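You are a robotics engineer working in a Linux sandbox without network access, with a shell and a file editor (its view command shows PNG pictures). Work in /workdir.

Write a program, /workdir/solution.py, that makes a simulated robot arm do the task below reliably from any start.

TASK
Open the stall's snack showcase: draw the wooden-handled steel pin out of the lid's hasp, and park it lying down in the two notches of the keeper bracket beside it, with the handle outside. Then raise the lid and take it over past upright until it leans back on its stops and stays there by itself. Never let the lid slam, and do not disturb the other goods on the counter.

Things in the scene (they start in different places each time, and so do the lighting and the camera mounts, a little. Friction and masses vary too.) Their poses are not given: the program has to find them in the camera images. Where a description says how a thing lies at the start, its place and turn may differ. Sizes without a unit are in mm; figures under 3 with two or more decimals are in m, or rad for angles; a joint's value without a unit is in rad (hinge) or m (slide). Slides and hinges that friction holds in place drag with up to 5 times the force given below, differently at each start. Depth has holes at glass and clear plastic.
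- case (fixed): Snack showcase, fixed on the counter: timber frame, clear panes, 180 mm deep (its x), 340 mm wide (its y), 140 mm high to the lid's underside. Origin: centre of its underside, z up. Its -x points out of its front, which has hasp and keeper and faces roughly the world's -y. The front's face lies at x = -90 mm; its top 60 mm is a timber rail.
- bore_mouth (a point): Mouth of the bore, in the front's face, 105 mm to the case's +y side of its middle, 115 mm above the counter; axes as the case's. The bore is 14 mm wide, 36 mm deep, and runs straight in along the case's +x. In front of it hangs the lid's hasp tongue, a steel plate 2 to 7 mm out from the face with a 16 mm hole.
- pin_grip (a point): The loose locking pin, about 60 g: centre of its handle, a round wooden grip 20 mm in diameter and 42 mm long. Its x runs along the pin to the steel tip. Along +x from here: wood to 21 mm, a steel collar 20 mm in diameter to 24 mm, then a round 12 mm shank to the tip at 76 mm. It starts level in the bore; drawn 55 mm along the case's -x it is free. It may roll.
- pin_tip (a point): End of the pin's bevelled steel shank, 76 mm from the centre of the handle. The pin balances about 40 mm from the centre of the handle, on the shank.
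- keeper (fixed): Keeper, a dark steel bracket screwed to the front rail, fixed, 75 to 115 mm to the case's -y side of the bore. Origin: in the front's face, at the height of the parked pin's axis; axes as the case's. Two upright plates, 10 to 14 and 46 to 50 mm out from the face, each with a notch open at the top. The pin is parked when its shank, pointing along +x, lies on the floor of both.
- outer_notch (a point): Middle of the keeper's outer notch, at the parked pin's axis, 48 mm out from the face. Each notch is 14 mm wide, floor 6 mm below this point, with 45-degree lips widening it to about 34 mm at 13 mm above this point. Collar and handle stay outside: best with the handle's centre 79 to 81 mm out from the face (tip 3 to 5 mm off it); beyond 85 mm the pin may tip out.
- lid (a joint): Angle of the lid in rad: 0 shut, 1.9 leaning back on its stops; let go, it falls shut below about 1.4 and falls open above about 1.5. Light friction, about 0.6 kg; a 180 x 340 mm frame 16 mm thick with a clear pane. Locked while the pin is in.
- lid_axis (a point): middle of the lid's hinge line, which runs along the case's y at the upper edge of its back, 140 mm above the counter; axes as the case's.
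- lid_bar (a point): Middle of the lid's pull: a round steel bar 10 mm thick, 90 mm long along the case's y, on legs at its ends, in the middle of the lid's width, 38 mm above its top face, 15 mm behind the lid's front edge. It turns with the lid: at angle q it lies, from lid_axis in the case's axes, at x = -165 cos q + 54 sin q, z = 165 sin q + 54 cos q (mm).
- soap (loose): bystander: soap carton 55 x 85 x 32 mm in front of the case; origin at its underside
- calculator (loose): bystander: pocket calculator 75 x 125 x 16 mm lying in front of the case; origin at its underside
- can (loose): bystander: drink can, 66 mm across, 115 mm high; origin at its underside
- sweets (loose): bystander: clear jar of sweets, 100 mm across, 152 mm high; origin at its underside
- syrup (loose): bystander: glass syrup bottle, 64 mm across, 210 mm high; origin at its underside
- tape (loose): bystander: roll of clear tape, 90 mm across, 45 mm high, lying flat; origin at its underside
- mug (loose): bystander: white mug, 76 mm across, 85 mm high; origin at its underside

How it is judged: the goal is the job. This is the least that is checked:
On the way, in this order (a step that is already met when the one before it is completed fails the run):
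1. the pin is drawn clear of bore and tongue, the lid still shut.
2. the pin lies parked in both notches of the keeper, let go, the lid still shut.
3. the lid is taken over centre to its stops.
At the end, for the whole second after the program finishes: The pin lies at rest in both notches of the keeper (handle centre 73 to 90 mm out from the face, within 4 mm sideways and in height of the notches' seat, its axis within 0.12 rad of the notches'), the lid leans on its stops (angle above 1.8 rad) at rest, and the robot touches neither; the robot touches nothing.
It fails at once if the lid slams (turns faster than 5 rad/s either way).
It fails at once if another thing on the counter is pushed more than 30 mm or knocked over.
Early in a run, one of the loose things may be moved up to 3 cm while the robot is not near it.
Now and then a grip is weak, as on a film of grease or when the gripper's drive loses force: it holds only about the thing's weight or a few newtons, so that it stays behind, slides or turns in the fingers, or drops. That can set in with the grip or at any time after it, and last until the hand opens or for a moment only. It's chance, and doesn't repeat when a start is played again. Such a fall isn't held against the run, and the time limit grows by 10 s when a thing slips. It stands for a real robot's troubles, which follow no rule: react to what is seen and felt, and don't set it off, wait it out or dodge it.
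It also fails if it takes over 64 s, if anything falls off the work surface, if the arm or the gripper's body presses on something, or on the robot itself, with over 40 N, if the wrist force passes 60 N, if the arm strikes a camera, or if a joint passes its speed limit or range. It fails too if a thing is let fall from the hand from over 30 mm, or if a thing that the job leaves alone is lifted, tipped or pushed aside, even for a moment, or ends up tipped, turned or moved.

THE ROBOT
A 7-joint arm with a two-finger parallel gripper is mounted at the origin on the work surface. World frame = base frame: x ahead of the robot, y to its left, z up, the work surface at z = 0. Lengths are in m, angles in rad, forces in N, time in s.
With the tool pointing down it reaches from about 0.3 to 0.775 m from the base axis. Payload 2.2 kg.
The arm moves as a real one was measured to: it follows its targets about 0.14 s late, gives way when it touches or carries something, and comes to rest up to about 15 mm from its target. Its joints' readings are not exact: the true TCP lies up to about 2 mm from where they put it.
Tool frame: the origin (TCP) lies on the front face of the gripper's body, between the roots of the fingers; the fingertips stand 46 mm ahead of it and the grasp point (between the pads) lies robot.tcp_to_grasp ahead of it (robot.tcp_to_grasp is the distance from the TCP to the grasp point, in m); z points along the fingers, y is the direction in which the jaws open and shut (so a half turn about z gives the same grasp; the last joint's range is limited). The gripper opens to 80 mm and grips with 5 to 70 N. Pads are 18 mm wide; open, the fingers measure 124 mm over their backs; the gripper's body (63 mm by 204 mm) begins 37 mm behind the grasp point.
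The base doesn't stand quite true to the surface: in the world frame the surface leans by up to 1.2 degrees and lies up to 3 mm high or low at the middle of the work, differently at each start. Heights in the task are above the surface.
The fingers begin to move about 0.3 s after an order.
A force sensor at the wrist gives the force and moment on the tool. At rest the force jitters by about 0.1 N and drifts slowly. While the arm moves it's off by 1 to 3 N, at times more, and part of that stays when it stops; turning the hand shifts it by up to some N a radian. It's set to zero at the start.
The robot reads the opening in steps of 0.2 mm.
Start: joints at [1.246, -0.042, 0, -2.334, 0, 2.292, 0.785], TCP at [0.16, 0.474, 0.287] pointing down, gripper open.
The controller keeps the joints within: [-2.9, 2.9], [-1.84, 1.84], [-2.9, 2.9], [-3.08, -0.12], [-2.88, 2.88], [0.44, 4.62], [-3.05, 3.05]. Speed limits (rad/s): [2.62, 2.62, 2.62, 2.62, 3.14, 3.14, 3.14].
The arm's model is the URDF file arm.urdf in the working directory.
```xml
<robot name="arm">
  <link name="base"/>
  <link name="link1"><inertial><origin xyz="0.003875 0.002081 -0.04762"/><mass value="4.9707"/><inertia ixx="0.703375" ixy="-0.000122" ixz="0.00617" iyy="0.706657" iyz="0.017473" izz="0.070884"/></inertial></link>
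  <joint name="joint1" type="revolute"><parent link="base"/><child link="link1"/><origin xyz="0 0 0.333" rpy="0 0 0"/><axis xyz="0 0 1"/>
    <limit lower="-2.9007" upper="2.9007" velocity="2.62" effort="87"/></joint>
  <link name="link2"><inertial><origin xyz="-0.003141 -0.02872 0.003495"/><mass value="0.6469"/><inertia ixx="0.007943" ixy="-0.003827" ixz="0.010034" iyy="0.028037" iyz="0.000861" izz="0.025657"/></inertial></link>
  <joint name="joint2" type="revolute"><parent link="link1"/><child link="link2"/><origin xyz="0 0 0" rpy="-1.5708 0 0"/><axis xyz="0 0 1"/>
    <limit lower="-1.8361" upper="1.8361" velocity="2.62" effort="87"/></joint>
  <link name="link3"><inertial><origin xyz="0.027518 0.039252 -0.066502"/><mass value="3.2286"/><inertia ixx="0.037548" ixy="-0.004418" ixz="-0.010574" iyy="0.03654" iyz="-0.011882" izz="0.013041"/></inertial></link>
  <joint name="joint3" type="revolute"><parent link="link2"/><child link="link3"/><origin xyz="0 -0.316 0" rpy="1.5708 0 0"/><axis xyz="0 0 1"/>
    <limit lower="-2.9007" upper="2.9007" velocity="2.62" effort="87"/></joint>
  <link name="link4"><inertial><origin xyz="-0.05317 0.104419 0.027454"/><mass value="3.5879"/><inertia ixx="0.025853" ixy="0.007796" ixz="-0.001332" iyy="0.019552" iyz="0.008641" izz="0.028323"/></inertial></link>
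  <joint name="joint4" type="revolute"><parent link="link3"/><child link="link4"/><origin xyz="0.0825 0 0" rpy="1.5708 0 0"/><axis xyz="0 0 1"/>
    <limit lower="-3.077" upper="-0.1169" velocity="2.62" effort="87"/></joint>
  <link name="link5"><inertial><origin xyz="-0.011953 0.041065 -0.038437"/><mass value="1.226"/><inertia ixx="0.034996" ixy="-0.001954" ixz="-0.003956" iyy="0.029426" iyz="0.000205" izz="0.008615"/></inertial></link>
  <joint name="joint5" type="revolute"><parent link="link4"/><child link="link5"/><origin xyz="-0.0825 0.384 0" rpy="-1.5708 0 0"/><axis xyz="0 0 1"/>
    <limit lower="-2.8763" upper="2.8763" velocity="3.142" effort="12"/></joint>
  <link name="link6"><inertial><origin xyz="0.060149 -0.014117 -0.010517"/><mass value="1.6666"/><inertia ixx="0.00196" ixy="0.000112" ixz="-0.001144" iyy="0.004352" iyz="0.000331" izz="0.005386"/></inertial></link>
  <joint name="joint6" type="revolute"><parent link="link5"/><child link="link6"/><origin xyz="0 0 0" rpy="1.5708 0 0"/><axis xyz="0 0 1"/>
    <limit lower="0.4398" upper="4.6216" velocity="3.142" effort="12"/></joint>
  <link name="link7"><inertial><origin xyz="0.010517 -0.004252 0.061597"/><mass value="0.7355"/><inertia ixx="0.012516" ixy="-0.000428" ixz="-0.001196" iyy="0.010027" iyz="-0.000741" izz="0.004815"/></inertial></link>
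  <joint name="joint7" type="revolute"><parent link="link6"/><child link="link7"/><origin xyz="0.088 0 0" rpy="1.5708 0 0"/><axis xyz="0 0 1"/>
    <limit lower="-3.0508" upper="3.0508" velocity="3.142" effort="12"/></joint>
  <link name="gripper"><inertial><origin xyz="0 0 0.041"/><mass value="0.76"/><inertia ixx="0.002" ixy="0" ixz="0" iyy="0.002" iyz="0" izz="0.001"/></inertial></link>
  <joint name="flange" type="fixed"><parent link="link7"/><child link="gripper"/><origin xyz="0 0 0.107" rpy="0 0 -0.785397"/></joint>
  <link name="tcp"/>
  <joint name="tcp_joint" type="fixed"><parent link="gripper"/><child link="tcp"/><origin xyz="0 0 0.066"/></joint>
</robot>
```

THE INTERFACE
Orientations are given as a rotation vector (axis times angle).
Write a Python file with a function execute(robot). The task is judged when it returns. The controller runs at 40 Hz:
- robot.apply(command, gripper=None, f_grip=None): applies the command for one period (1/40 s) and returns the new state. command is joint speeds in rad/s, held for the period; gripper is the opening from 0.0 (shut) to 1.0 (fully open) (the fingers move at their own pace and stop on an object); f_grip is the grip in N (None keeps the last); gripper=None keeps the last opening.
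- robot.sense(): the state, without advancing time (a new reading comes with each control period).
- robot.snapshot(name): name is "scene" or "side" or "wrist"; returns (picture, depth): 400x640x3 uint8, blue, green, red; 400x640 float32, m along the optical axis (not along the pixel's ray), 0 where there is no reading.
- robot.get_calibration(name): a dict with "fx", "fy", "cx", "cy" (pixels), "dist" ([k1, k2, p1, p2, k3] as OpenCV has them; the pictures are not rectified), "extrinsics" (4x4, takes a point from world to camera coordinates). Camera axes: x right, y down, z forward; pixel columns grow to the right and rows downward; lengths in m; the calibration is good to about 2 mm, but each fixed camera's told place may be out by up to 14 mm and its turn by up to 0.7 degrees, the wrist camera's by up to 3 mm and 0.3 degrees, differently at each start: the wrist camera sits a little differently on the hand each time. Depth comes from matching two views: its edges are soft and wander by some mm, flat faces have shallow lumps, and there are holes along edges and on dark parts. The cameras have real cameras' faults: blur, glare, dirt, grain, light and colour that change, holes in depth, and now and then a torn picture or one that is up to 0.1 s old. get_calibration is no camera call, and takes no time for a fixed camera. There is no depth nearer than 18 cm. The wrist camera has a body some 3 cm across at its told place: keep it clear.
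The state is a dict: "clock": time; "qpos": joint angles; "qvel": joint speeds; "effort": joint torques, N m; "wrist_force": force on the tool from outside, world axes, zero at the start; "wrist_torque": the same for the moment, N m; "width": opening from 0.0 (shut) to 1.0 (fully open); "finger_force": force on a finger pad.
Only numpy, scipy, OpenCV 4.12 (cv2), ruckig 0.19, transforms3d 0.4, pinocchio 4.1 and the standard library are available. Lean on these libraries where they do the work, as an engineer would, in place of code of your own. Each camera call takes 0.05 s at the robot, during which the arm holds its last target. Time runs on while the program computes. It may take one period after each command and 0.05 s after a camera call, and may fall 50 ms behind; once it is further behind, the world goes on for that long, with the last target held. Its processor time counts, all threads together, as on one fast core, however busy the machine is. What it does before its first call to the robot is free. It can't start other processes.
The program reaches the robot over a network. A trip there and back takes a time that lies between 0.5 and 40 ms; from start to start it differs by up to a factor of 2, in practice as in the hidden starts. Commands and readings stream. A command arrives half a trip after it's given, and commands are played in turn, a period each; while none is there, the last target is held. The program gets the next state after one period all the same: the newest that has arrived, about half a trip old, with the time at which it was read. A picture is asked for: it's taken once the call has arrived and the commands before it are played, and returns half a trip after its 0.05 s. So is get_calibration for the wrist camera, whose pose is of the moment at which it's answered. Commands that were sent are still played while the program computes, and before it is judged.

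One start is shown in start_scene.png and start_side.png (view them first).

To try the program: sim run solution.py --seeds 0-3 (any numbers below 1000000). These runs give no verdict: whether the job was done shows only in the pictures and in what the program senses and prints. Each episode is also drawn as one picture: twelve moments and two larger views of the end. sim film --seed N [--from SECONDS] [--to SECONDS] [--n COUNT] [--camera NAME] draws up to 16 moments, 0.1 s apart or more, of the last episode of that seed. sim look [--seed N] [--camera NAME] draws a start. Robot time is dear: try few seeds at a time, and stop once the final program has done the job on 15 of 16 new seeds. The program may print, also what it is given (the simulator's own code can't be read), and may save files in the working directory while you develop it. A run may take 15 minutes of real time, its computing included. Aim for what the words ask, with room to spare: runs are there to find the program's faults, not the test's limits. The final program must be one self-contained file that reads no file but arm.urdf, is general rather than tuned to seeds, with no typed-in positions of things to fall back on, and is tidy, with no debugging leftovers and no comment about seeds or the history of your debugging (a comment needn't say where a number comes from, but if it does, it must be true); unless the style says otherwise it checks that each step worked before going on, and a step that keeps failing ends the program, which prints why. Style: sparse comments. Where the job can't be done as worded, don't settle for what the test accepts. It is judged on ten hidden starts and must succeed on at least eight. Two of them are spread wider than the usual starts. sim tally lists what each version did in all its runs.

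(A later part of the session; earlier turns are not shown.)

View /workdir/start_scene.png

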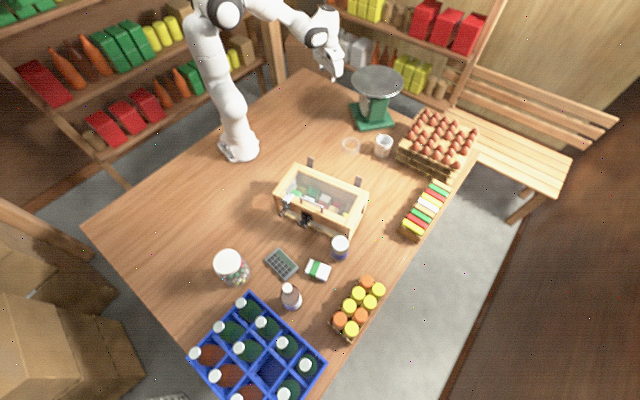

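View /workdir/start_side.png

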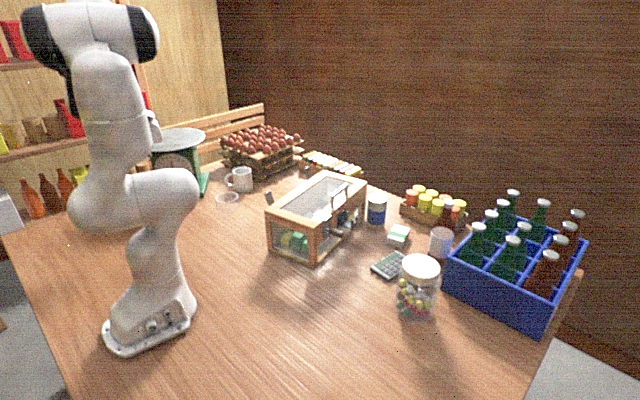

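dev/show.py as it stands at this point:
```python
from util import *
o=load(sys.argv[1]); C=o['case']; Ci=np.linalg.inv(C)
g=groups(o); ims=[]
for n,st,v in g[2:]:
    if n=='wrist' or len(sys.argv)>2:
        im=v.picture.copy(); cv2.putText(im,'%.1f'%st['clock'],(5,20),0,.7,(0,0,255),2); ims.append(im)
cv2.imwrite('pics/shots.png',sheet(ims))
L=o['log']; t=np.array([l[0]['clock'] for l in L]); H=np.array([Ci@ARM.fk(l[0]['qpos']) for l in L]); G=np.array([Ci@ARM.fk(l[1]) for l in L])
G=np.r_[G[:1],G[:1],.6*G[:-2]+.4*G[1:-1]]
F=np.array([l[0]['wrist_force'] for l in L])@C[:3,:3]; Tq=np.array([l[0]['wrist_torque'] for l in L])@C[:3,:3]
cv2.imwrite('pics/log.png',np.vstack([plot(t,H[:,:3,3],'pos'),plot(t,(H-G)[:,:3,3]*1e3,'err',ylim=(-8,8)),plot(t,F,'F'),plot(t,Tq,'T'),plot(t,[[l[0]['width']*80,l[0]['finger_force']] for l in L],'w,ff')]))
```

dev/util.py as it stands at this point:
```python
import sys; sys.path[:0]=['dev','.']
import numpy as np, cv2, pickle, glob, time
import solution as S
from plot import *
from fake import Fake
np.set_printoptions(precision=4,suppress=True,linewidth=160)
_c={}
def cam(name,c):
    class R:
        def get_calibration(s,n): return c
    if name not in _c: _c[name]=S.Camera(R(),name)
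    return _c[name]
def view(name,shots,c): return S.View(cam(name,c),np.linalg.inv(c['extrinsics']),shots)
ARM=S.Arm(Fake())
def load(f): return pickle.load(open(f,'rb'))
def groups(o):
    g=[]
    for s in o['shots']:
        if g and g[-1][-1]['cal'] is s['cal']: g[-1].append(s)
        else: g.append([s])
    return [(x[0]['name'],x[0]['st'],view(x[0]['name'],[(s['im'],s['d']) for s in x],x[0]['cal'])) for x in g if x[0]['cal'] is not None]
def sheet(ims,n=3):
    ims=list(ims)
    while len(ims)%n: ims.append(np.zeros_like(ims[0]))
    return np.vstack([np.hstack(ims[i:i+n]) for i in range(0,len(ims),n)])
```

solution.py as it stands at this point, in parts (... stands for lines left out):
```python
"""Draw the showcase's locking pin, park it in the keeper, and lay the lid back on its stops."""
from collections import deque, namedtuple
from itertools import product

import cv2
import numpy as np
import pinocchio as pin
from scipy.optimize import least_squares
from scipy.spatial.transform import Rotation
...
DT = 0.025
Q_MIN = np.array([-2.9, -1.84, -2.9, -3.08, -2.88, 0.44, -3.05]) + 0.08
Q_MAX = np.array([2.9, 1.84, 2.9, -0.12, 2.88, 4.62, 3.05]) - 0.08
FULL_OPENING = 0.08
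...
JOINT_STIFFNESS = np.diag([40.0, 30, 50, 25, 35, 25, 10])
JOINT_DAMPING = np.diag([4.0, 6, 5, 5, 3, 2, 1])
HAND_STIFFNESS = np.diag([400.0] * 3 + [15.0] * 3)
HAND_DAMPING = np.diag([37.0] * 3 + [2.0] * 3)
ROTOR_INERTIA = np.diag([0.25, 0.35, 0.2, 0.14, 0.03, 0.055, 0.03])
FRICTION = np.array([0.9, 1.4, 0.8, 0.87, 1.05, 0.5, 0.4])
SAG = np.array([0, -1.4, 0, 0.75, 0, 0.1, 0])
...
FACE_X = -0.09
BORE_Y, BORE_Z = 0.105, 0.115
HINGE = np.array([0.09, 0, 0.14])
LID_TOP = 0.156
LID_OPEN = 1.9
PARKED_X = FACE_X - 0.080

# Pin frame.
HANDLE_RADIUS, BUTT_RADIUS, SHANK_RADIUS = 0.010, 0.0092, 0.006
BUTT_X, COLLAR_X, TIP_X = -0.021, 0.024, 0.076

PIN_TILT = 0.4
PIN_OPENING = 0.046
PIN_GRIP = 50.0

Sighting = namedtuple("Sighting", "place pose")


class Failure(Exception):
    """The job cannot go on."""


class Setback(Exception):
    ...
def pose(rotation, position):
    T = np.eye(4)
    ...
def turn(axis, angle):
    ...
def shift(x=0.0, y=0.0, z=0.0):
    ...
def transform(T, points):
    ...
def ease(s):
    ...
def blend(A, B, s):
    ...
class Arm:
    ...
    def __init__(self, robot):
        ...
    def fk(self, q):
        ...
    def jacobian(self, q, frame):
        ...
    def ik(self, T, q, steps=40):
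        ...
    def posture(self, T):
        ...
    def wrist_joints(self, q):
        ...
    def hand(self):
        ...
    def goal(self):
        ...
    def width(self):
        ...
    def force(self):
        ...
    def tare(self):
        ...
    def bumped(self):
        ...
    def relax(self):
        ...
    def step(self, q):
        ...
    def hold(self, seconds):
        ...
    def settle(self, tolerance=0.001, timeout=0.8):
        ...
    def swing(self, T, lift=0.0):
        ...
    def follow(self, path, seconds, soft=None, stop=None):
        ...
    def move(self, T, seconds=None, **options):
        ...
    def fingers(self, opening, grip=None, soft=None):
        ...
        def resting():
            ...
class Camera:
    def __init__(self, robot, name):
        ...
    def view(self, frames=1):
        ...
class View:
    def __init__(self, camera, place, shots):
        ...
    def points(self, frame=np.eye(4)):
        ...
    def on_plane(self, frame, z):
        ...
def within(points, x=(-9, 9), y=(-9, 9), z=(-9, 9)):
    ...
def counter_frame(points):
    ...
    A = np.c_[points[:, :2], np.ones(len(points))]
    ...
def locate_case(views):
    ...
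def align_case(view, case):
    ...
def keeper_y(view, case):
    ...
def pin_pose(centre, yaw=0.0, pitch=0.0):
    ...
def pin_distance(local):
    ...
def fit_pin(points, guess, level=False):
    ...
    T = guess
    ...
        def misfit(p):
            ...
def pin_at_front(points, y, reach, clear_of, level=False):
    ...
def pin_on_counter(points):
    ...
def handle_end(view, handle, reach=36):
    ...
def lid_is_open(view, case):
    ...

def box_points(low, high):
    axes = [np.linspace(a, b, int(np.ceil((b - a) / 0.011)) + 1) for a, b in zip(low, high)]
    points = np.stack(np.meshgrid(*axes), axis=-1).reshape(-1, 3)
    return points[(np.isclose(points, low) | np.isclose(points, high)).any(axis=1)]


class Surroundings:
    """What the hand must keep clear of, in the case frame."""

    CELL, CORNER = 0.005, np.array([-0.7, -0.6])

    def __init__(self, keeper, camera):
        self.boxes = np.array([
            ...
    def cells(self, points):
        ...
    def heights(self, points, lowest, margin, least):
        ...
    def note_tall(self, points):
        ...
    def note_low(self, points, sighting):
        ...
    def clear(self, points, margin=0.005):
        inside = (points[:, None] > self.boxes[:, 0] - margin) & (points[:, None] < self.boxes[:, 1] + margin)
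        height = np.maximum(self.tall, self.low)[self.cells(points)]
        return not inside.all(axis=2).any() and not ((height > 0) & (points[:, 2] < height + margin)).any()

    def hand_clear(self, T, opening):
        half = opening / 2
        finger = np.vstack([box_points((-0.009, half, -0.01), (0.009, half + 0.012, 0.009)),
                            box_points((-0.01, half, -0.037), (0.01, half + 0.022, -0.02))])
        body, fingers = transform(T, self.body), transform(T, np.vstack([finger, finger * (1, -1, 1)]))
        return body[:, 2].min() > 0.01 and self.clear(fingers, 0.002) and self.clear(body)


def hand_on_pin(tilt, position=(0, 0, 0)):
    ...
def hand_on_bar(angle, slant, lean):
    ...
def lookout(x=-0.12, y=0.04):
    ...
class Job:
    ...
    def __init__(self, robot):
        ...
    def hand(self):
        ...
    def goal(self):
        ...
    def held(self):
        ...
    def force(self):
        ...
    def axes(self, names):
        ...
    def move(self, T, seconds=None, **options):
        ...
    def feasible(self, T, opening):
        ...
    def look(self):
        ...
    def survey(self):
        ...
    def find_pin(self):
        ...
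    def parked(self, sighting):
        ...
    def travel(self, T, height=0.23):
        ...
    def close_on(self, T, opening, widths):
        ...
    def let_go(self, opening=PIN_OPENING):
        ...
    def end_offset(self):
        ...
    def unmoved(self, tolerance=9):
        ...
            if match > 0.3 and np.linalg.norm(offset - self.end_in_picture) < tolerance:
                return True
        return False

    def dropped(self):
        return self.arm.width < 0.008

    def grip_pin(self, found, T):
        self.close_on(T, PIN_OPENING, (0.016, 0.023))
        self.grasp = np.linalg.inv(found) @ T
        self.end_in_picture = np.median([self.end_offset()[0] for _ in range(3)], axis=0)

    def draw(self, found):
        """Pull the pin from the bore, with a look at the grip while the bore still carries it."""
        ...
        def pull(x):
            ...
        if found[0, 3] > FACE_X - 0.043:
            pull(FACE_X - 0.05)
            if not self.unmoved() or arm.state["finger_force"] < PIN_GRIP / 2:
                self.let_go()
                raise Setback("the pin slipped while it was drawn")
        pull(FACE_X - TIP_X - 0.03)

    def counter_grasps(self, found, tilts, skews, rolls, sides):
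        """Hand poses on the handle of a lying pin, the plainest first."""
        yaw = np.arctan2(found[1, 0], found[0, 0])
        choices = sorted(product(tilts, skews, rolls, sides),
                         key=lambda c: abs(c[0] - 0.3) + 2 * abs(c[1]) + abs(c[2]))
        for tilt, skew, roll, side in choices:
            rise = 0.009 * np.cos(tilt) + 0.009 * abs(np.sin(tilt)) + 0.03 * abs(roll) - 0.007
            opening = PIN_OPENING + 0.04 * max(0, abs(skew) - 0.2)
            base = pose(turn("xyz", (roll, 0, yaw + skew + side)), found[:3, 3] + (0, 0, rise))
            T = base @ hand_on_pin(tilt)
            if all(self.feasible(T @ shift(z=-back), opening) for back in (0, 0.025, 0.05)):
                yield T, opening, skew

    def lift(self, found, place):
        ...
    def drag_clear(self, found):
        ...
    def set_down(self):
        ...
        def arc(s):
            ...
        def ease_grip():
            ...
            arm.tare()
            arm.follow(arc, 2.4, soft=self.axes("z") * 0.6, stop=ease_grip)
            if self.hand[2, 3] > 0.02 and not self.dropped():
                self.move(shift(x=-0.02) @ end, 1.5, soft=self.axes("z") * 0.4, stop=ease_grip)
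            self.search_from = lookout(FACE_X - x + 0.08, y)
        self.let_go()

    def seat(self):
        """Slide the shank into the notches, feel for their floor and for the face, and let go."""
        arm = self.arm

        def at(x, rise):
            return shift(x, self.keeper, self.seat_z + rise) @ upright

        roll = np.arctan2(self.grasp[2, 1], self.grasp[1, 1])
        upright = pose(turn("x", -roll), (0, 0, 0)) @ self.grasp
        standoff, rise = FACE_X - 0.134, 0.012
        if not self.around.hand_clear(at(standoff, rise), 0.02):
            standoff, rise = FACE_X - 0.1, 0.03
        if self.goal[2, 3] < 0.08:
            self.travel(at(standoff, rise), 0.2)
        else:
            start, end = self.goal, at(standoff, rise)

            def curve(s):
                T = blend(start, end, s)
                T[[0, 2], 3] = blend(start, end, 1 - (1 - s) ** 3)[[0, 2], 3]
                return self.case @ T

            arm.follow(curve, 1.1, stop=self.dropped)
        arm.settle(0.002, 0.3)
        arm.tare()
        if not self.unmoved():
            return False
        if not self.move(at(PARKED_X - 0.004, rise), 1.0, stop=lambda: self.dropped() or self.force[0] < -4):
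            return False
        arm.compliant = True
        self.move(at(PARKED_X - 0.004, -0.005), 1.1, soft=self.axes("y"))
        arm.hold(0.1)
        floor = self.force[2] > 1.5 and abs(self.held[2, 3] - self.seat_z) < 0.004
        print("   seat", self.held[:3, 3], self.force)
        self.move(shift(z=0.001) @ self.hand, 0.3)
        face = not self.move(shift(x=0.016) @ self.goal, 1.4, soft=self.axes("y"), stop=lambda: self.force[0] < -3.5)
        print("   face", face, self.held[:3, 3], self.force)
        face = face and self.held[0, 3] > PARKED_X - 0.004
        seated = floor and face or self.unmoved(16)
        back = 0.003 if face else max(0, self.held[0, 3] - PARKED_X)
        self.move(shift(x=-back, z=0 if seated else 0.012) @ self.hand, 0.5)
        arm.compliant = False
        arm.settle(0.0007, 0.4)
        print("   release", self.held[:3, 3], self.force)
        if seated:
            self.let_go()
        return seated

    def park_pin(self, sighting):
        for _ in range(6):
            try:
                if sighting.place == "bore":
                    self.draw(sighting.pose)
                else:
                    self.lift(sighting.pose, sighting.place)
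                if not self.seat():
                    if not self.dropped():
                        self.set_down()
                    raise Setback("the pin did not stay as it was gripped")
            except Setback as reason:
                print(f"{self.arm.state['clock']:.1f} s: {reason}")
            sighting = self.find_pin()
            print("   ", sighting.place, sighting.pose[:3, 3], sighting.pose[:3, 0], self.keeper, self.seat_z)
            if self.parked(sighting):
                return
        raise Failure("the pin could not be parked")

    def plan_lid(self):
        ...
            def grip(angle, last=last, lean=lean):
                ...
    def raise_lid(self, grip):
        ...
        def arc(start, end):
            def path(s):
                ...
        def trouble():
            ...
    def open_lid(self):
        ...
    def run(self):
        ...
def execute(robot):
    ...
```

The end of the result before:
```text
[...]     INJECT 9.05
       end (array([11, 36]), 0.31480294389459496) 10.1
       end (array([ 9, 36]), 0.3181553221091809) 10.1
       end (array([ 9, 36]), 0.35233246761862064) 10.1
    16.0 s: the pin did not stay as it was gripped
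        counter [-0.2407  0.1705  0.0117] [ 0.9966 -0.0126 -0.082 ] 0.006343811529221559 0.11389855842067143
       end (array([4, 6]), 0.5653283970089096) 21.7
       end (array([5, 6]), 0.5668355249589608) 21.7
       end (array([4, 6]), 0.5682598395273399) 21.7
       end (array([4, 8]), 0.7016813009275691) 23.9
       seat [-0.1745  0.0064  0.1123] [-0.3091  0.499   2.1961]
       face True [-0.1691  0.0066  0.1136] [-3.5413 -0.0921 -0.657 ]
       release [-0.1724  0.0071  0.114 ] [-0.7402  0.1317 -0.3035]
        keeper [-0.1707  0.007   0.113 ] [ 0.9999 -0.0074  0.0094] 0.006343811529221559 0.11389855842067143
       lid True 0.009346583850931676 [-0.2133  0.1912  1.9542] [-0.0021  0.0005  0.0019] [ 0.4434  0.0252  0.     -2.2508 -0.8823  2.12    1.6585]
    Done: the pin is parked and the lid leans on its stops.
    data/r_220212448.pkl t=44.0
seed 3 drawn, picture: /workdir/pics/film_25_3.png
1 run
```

```bash
cd /workdir; sim film --seed 5 --from 9.5 --to 15.5 --n 12 --camera side; sim film --seed 5 --from 16 --to 31 --n 16 --camera side; python3 dev/show.py data/r_220133228.pkl
```

View /workdir/pics/part_2_5.png

View /workdir/pics/part_3_5.png

View /workdir/pics/log.png

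View /workdir/pics/shots.png

```text
picture: /workdir/pics/part_2_5.png
picture: /workdir/pics/part_3_5.png
```

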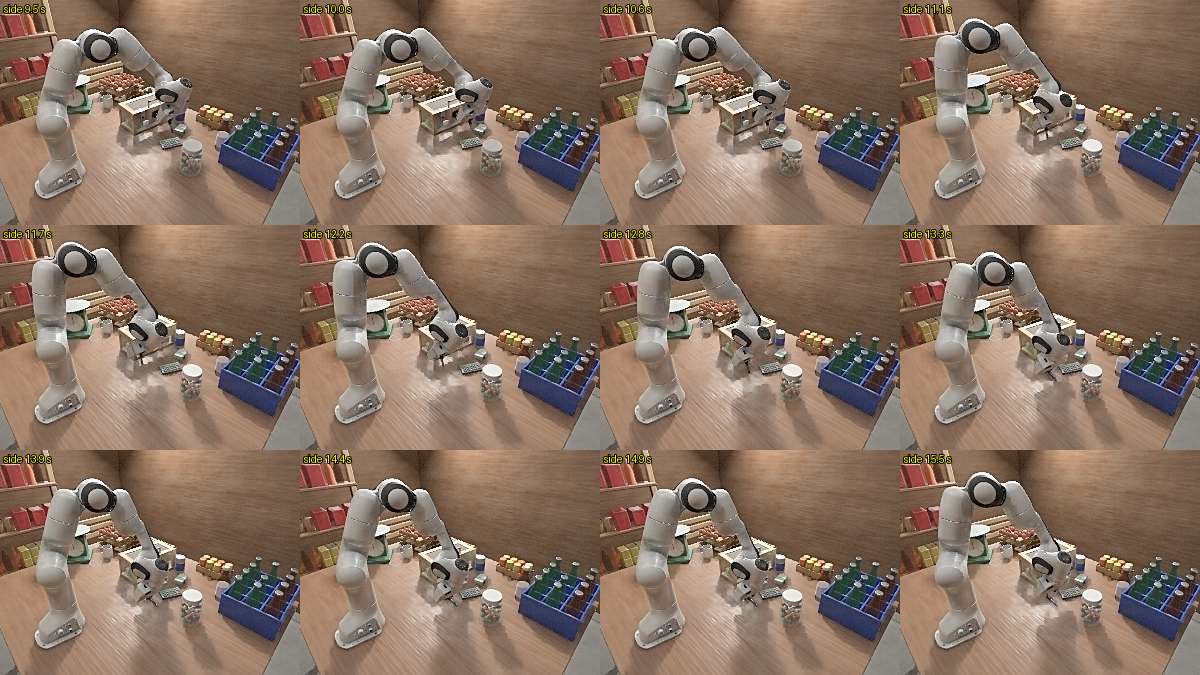

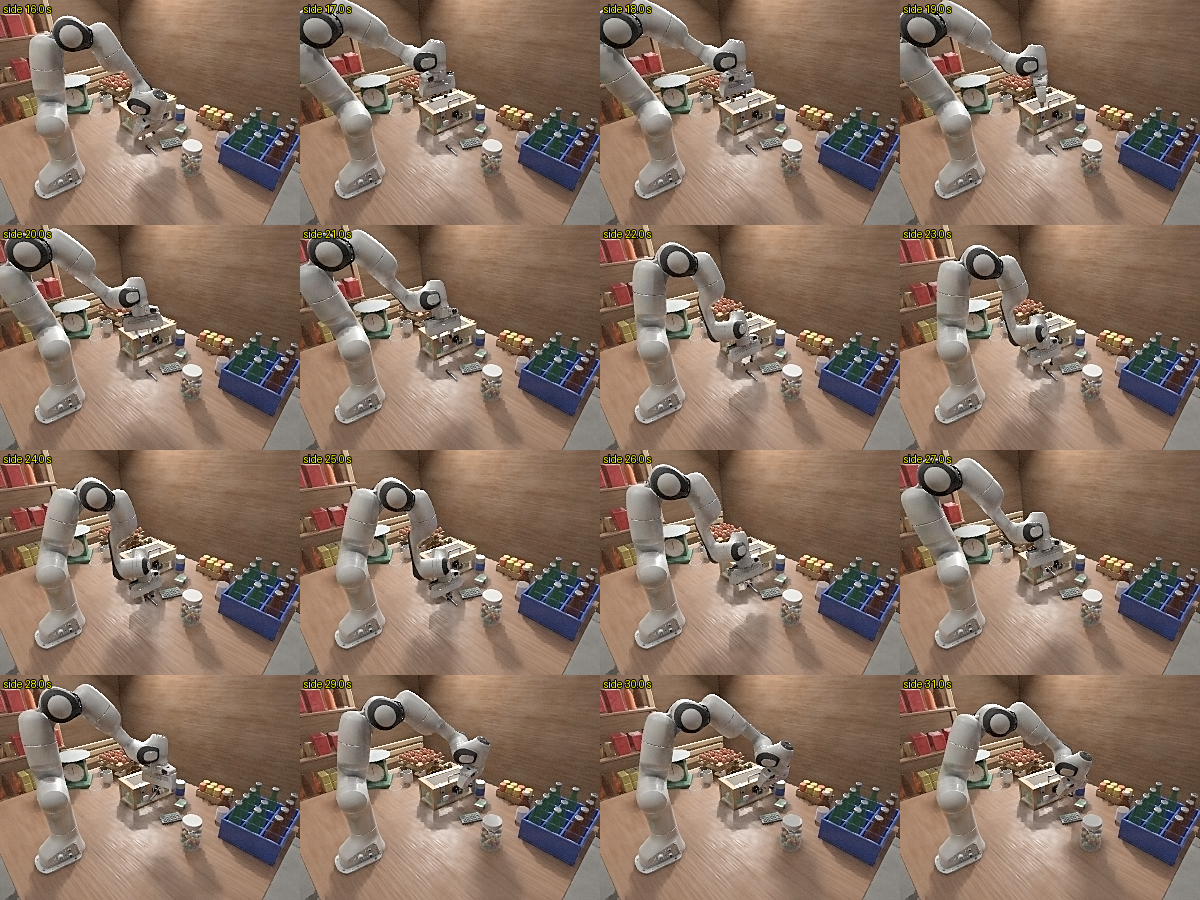

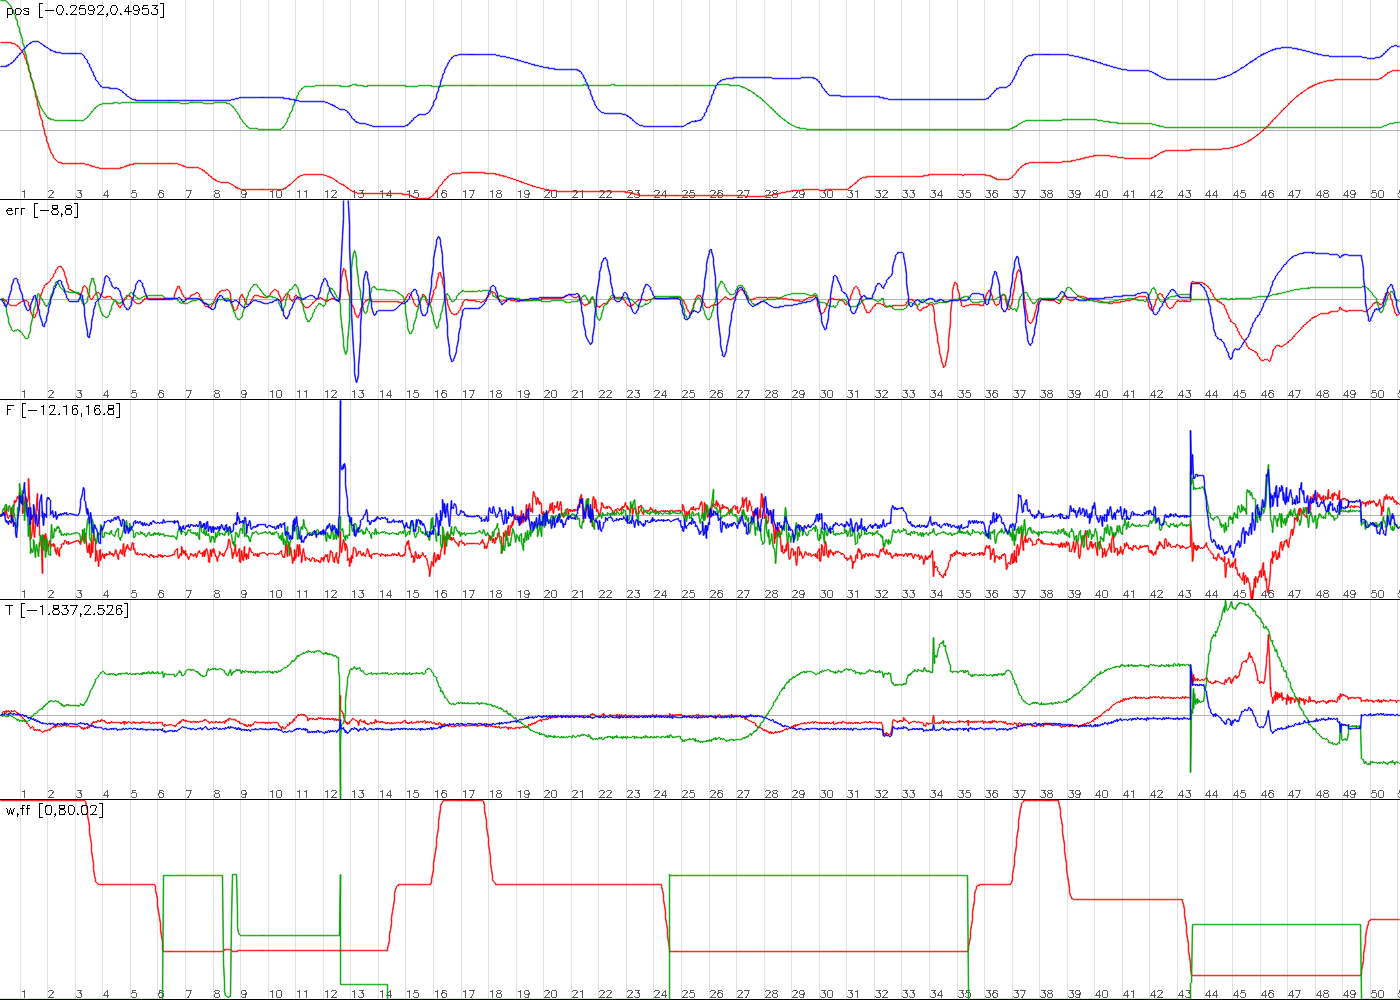

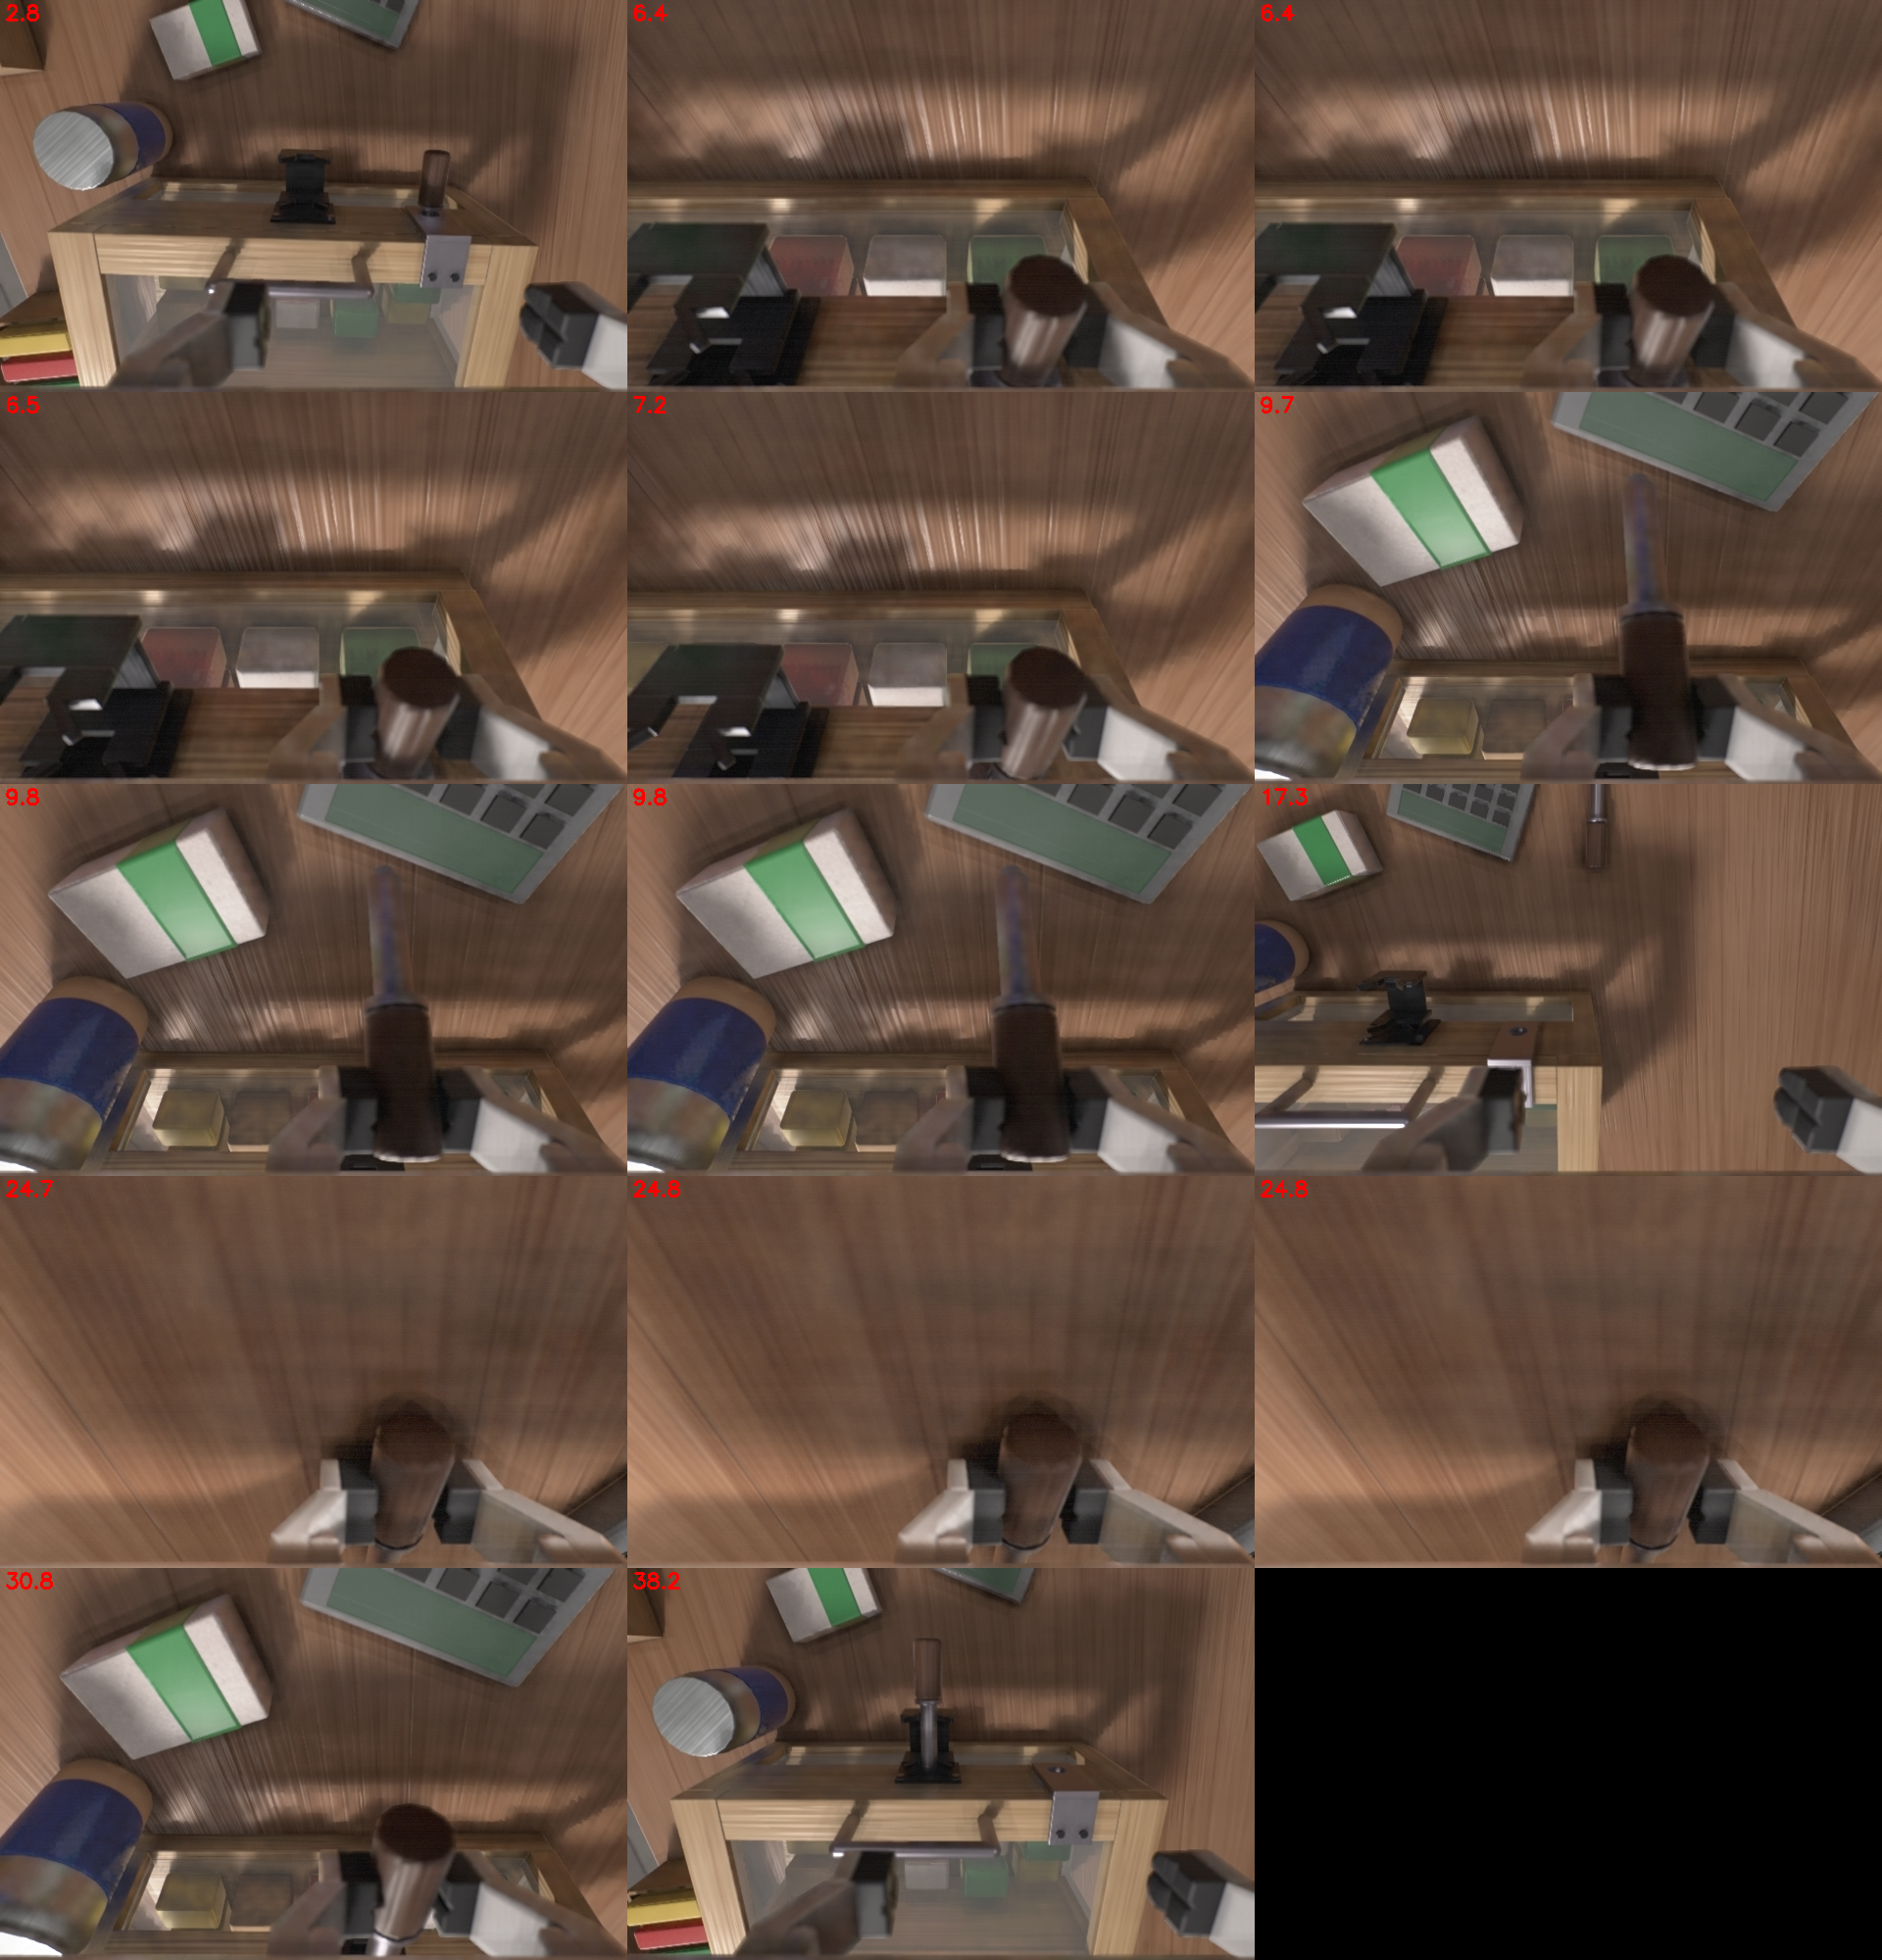

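```bash
cd /workdir; cat > dev/t7.py <<'E'
from util import *
ims=[]
for f in sorted(glob.glob('data/r_219[12]*.pkl'))[:9]:
    o=load(f); g=groups(o); C=o['case']; row=[]
    for n,st,v in g[:2]:
        P=S.within(v.points(C),x=(-.45,-.1),y=(-.3,.35)); P=S.transform(np.linalg.inv(S.counter_frame(P)),P)
        row.append(scat(P,1,0,2,(-.3,.35),(-.45,-.05),(-.01,.03),s=450))
    ims.append(np.hstack(row))
cv2.imwrite('pics/low.png',sheet(ims))
E
python3 dev/t7.py
cat > dev/cover.py <<'E'
from util import *
o=load(sys.argv[1]); g=groups(o); C=o['case']
j=S.Job.__new__(S.Job); j.arm=ARM; j.case=C; j.keeper=o['keeper']; j.seat_z=.1135
j.around=S.Surroundings(j.keeper,np.array([.0666,-.0246,-.0845]))
for n,st,v in g[:2]: j.around.note_fixed(v.points(C)) if hasattr(j.around,'note_fixed') else j.around.note_tall(S.within(v.points(C), x=(-0.7, -.09), y=(-0.6, 0.35)))
j.around.note_low(g[2][2].points(C),None)
class Hit(Exception): pass
def a(*x): raise Hit('.')
def b(*x): raise Hit('d')
j.grip_pin=a; j.close_on=b; worst=0
print('keeper',j.keeper,'columns: yaw 0..330')
for y in (.14,.1,.06,.02,-.03):
    line='y=%5.2f '%y
    for xo in (.025,.05,.075,.1,.13):
        line+=' %3d:'%(xo*1e3)
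        for yaw in np.radians(np.arange(0,360,30)):
            T=S.pin_pose((-.09-xo,y,.0112),yaw,.08); sp=S.transform(T,np.linspace((-.021,0,0),(.076,0,0),9))
            if not j.around.clear(sp,.006): line+=' '; continue
            t=time.time()
            try: j.lift(T,'counter')
            except Hit as h: line+=str(h)
            except S.Failure: line+='X'
            worst=max(worst,time.time()-t)
    print(line)
print(worst)
E
python3 dev/cover.py data/r_219925985.pkl; python3 dev/cover.py data/r_219107314.pkl
```

View /workdir/pics/low.png

```text
keeper 0.024509826532761885 columns: yaw 0..330
y= 0.14   25:   XXX XXX    50:  XXdddXXXd   75: ddXddd XX.. 100:...d...  d.. 130:....d..   ..
y= 0.10   25:   XXX XXX    50:  XXXXXXXXX   75: dXXXX   XX. 100:..dXX    X.. 130:   XX     . 
y= 0.06   25:   XXX XXX    50:  XXXX  XXX   75: .XXX   XXX. 100:  XXX    XX. 130:            
y= 0.02   25:   XXX XXX    50:  XXXX XXXX   75: .XXX  XXXX. 100:  XX    XX.  130:            
y=-0.03   25:   XXX XXX    50:  XXX XXX X   75: XXXX X X XX 100:.X.X  X  XX. 130:XX.   Xd  XX
0.3677079677581787
keeper 0.026609325647950877 columns: yaw 0..330
y= 0.14   25:   XXX XXX    50:  XXXXdXXXX   75: dddddd Xd.. 100:...d...  d.. 130:.......   ..
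y= 0.10   25:   XXX XXX    50:  XXXX XXXX   75: .dXXX  XXX. 100:..dXXX   X.. 130:            
y= 0.06   25:   XXX XXX    50:  XXXXXXXXd   75: .XXX   XXX. 100:..XX     X.. 130:         X  
y= 0.02   25:   XXX XXX    50:  XXXXXXXXX   75: .XXX   XXX. 100:..XX    XXX. 130:         X  
y=-0.03   25:   XXX XXX    50:  XXXXXX XX   75: XXXX XX  XX 100:XX.X  XX  X. 130:.XXX  XXX   
0.5028557777404785
```

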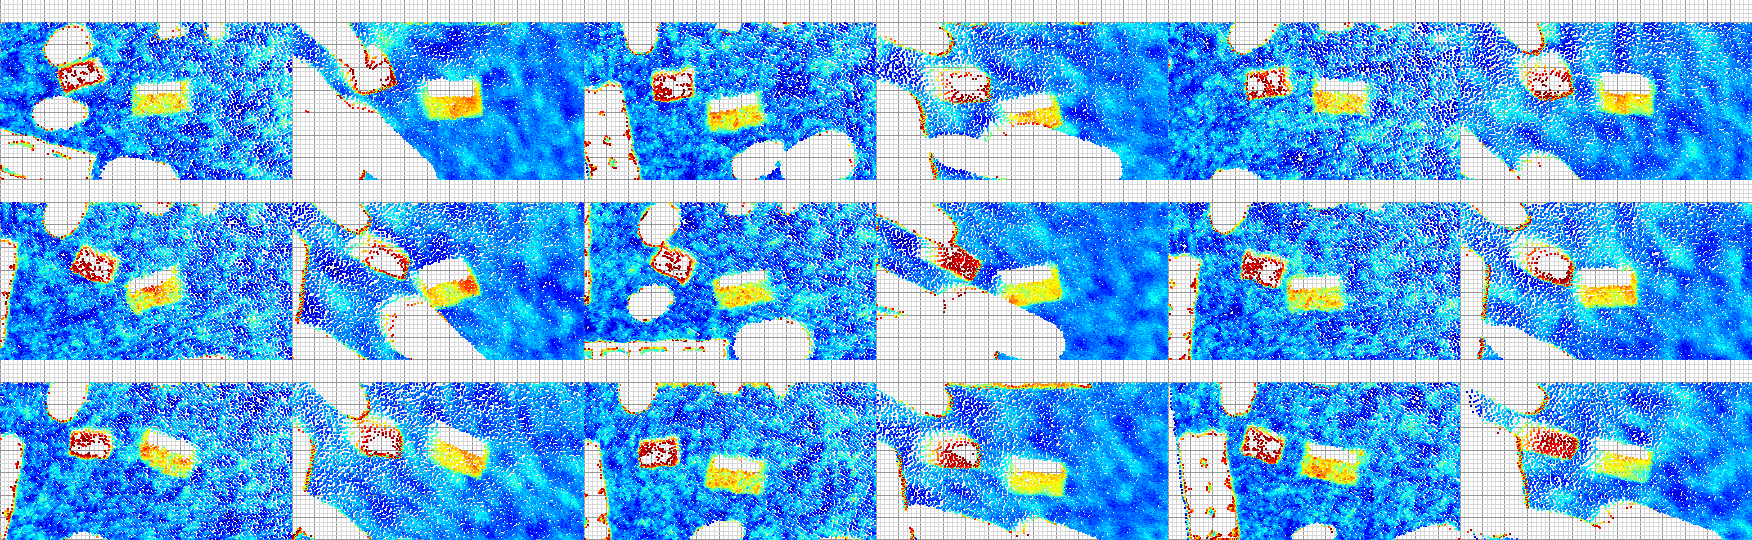

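```bash
cd /workdir; python3 - <<'E'
s=open('solution.py').read()
a=s.index('    def counter_grasps'); b=s.index('    def seat(self)')
s=s[:a]+'''    def counter_grasps(self, found, alongs, tilts, skews, sides):
        """Feasible hand poses on a lying pin, the plainest first."""
        yaw = np.arctan2(found[1, 0], found[0, 0])
        choices = product(alongs, tilts, skews, sides, (PIN_OPENING, 0.034), (0, 0.003))
        ranked = sorted(choices, key=lambda c: 10 * c[0] + abs(c[1] - 0.3) + 2 * abs(c[2]) - 40 * c[4] + 200 * c[5])
        for along, tilt, skew, side, opening, shy in ranked:
            on_shank = along > COLLAR_X
            rise = 0.009 * (np.cos(tilt) + abs(np.sin(tilt))) - (0.005 if on_shank else 0.007) + shy
            opening += 0.04 * max(0, abs(skew) - 0.2) - 0.008 * on_shank
            point = transform(found, np.array([along, 0, 0])) + (0, 0, rise)
            T = pin_pose(point, yaw + skew + side) @ hand_on_pin(tilt)
            if all(self.feasible(T @ shift(z=-back), opening) for back in (0, 0.025, 0.05)):
                yield T, opening, skew

    def way_clear(self, stages, T, found):
        """Whether the hand at T and the pin it holds can pass through a series of offsets."""
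        spine = transform(found, np.linspace((BUTT_X, 0, 0), (TIP_X, 0, 0), 10))
        for start, end in zip(stages, stages[1:]):
            count = int(np.linalg.norm(np.subtract(end, start)) / 0.025) + 2
            for offset in np.linspace(start, end, count)[1:]:
                if not (self.around.clear(spine + offset, 0.003) and self.around.hand_clear(shift(*offset) @ T, 0.02)):
                    return False
        return True

    def lift(self, found):
        """Pick the pin off the counter in a grip that is fit for parking."""
        for T, opening, skew in self.counter_grasps(found, (0, 0.01), (0.1, 0.3, 0.5), (0, -0.25, 0.25), (0,)):
            for out in (0, -0.03, -0.06):
                stages = [(0, 0, 0), (0, 0, 0.03), (out, 0, 0.03), (out, 0, CARRY_HEIGHT)]
                if self.way_clear(stages, T, found):
                    self.grip_pin(pose(turn("z", skew) @ found[:3, :3], found[:3, 3]), T, opening)
                    self.shuttle(stages[:3])
                    return
        self.bring_out(found)
        raise Setback("the pin had to be brought into the open first")

    def shuttle(self, stages):
        start = self.goal
        for before, offset in zip(stages, stages[1:]):
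            if not np.allclose(before, offset, atol=0.001) and not self.dropped():
                self.move(shift(*offset) @ start, stop=self.dropped)

    def bring_out(self, found):
        """Take a pin that lies too close to something to where it can be picked up properly."""
        spots = [(FACE_X - x, y) for y in (0.22, 0.26) for x in (0.15, 0.12)]
        grasps = self.counter_grasps(found, (0, 0.04, 0.06), np.arange(-0.7, 0.8, 0.2),
                                     (0, -0.4, 0.4, -0.75, 0.75, -1.0, 1.0), (0, np.pi))
        for T, opening, skew in islice(grasps, 60):
            # A skewed grip is not to be trusted with the pin's weight.
            heights = (0.025,) if abs(skew) < 0.5 else (0.002,)
            for spot, up, out in product(spots, heights, (0, -0.025, -0.05)):
                x, y = spot - found[:2, 3]
                stages = [(0, 0, 0), (0, 0, up), (out, 0, up), (out, y, up), (x, y, up), (x, y, 0.012 - found[2, 3])]
                if self.way_clear(stages[:-1], T, found) and self.feasible(shift(x, y) @ T, opening):
                    self.close_on(T, opening, (0.009, 0.06))
                    self.shuttle(stages)
                    self.let_go(opening)
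                    self.search_from = lookout(spot[0] + 0.04, spot[1])
                    return
        raise Failure("the pin lies where the hand cannot get at it")

    def set_down(self):
        """Lay a pin that has turned in the fingers on the counter, letting it pivot on its tip."""
        arm = self.arm
        for y, x in product((0.21, 0.24, 0.27, 0.18), (FACE_X - 0.15, FACE_X - 0.125)):
            end = hand_on_pin(PIN_TILT, (x, y, 0.015))
            lane = box_points((x - TIP_X, y - 0.05, 0), (x + 0.1, y + 0.05, 0.001))
            if self.around.clear(lane) and self.feasible(end, PIN_OPENING):
                break
        else:
            raise Failure("there is no clear spot to lay the pin down")
        start = hand_on_pin(PIN_TILT + 0.3, (x + 0.075, y, 0.125))

        def arc(s):
            T = blend(start, end, s)
            T[0, 3] = start[0, 3] - 0.075 * np.sin(s * np.pi / 2)
            return self.case @ T

        def ease_grip():
            if self.force[2] > 3:
                arm.grip = 6
            return self.dropped()

        here = self.goal[:3, 3]
        self.shuttle([(0, 0, 0), (min(0, FACE_X - 0.135 - here[0]), 0, 0.145 - here[2])])
        if not self.dropped() and self.move(start, stop=self.dropped):
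            arm.settle(0.003, 0.3)
            arm.tare()
            arm.follow(arc, 2.8, soft=self.axes("z") * 0.6, stop=ease_grip)
            if self.hand[2, 3] > 0.02 and not self.dropped():
                self.move(shift(x=-0.02) @ end, 1.5, soft=self.axes("z") * 0.4, stop=ease_grip)
            self.search_from = lookout(x + 0.04, y)
        self.let_go()

'''+s[b:]
s=s.replace("from itertools import product","from functools import cache\nfrom itertools import islice, product")
s=s.replace("PIN_GRIP = 50.0\n","PIN_GRIP = 50.0\nCARRY_HEIGHT = 0.2\n")
s=s.replace("self.travel(at(standoff, rise), 0.2)","self.travel(at(standoff, rise), CARRY_HEIGHT)")
s=s.replace('''    def grip_pin(self, found, T):
        self.close_on(T, PIN_OPENING,''','''    def grip_pin(self, found, T, opening=PIN_OPENING):
        self.close_on(T, opening,''')
s=s.replace('''                else:
                    self.lift(sighting.pose, sighting.place)
''','''                elif sighting.place == "keeper":
                    self.grip_pin(sighting.pose, sighting.pose @ hand_on_pin(PIN_TILT))
                    self.move(shift(z=0.012) @ self.goal)
                else:
                    self.lift(sighting.pose)
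''')
s=s.replace('''        half = opening / 2
        finger = np.vstack([box_points((-0.009, half, -0.01), (0.009, half + 0.012, 0.009)),
                            box_points((-0.01, half, -0.037), (0.01, half + 0.022, -0.02))])
        body, fingers = transform(T, self.body), transform(T, np.vstack([finger, finger * (1, -1, 1)]))
''','''        body, fingers = transform(T, self.body), transform(T, finger_points(opening))
''').replace('''class Surroundings:''','''@cache
def finger_points(opening):
    half = opening / 2
    finger = np.vstack([box_points((-0.009, half, -0.01), (0.009, half + 0.012, 0.009)),
                        box_points((-0.01, half, -0.037), (0.01, half + 0.022, -0.02))])
    return np.vstack([finger, finger * (1, -1, 1)])


class Surroundings:''').replace('''        height = np.maximum(self.tall, self.low)[self.cells(points)]
''','''        cells = self.cells(points)
        height = np.maximum(self.tall[cells], self.low[cells])
''').replace("back = 0.003 if face","back = 0.002 if face")
open('solution.py','w').write(s)
E
sed -i "s/j.lift(T,'counter')/j.lift(T)/" dev/cover.py; python3 dev/cover.py data/r_219925985.pkl; python3 dev/cover.py data/r_219107314.pkl
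```

```text
keeper 0.024509826532761885 columns: yaw 0..330
y= 0.14   25:   ddd ddX    50:  ddddddddd   75: dddddd ddd. 100:..dddd.  dd. 130:....dd.   d.
y= 0.10   25:   Xdd ddX    50:  dddddddXd   75: ddddd   dd. 100:..ddd    dd. 130:   dd     d 
y= 0.06   25:   Xdd dXX    50:  dddd  dXd   75: dddd   Xdd. 100:  ddX    Xd. 130:            
y= 0.02   25:   Xdd XXX    50:  XXdd dXXX   75: .ddd  dXXdd 100:  Xd    dXd  130:            
y=-0.03   25:   XdX XXX    50:  XXd XXX X   75: XXdd d X XX 100:XXXX  d  XXX 130:.d.   dX  XX
1.3913919925689697
keeper 0.026609325647950877 columns: yaw 0..330
y= 0.14   25:   ddd ddX    50:  ddddddddd   75: dddddd dd.. 100:..dddd.  d.. 130:......d   ..
y= 0.10   25:   ddd ddX    50:  dddd dddd   75: ddddd  ddd. 100:..dddd   d.. 130:            
y= 0.06   25:   Xdd dXX    50:  dddddddXd   75: dddd   ddd. 100:..dd     d.. 130:         X  
y= 0.02   25:   Xdd XXX    50:  XXddddXXX   75: dddd   dXd. 100:..dd    ddd. 130:         d  
y=-0.03   25:   XdX XXX    50:  XXdddX XX   75: XXdd dX  XX 100:dddd  dX  XX 130:.ddX  dXX   
0.8570942878723145
```

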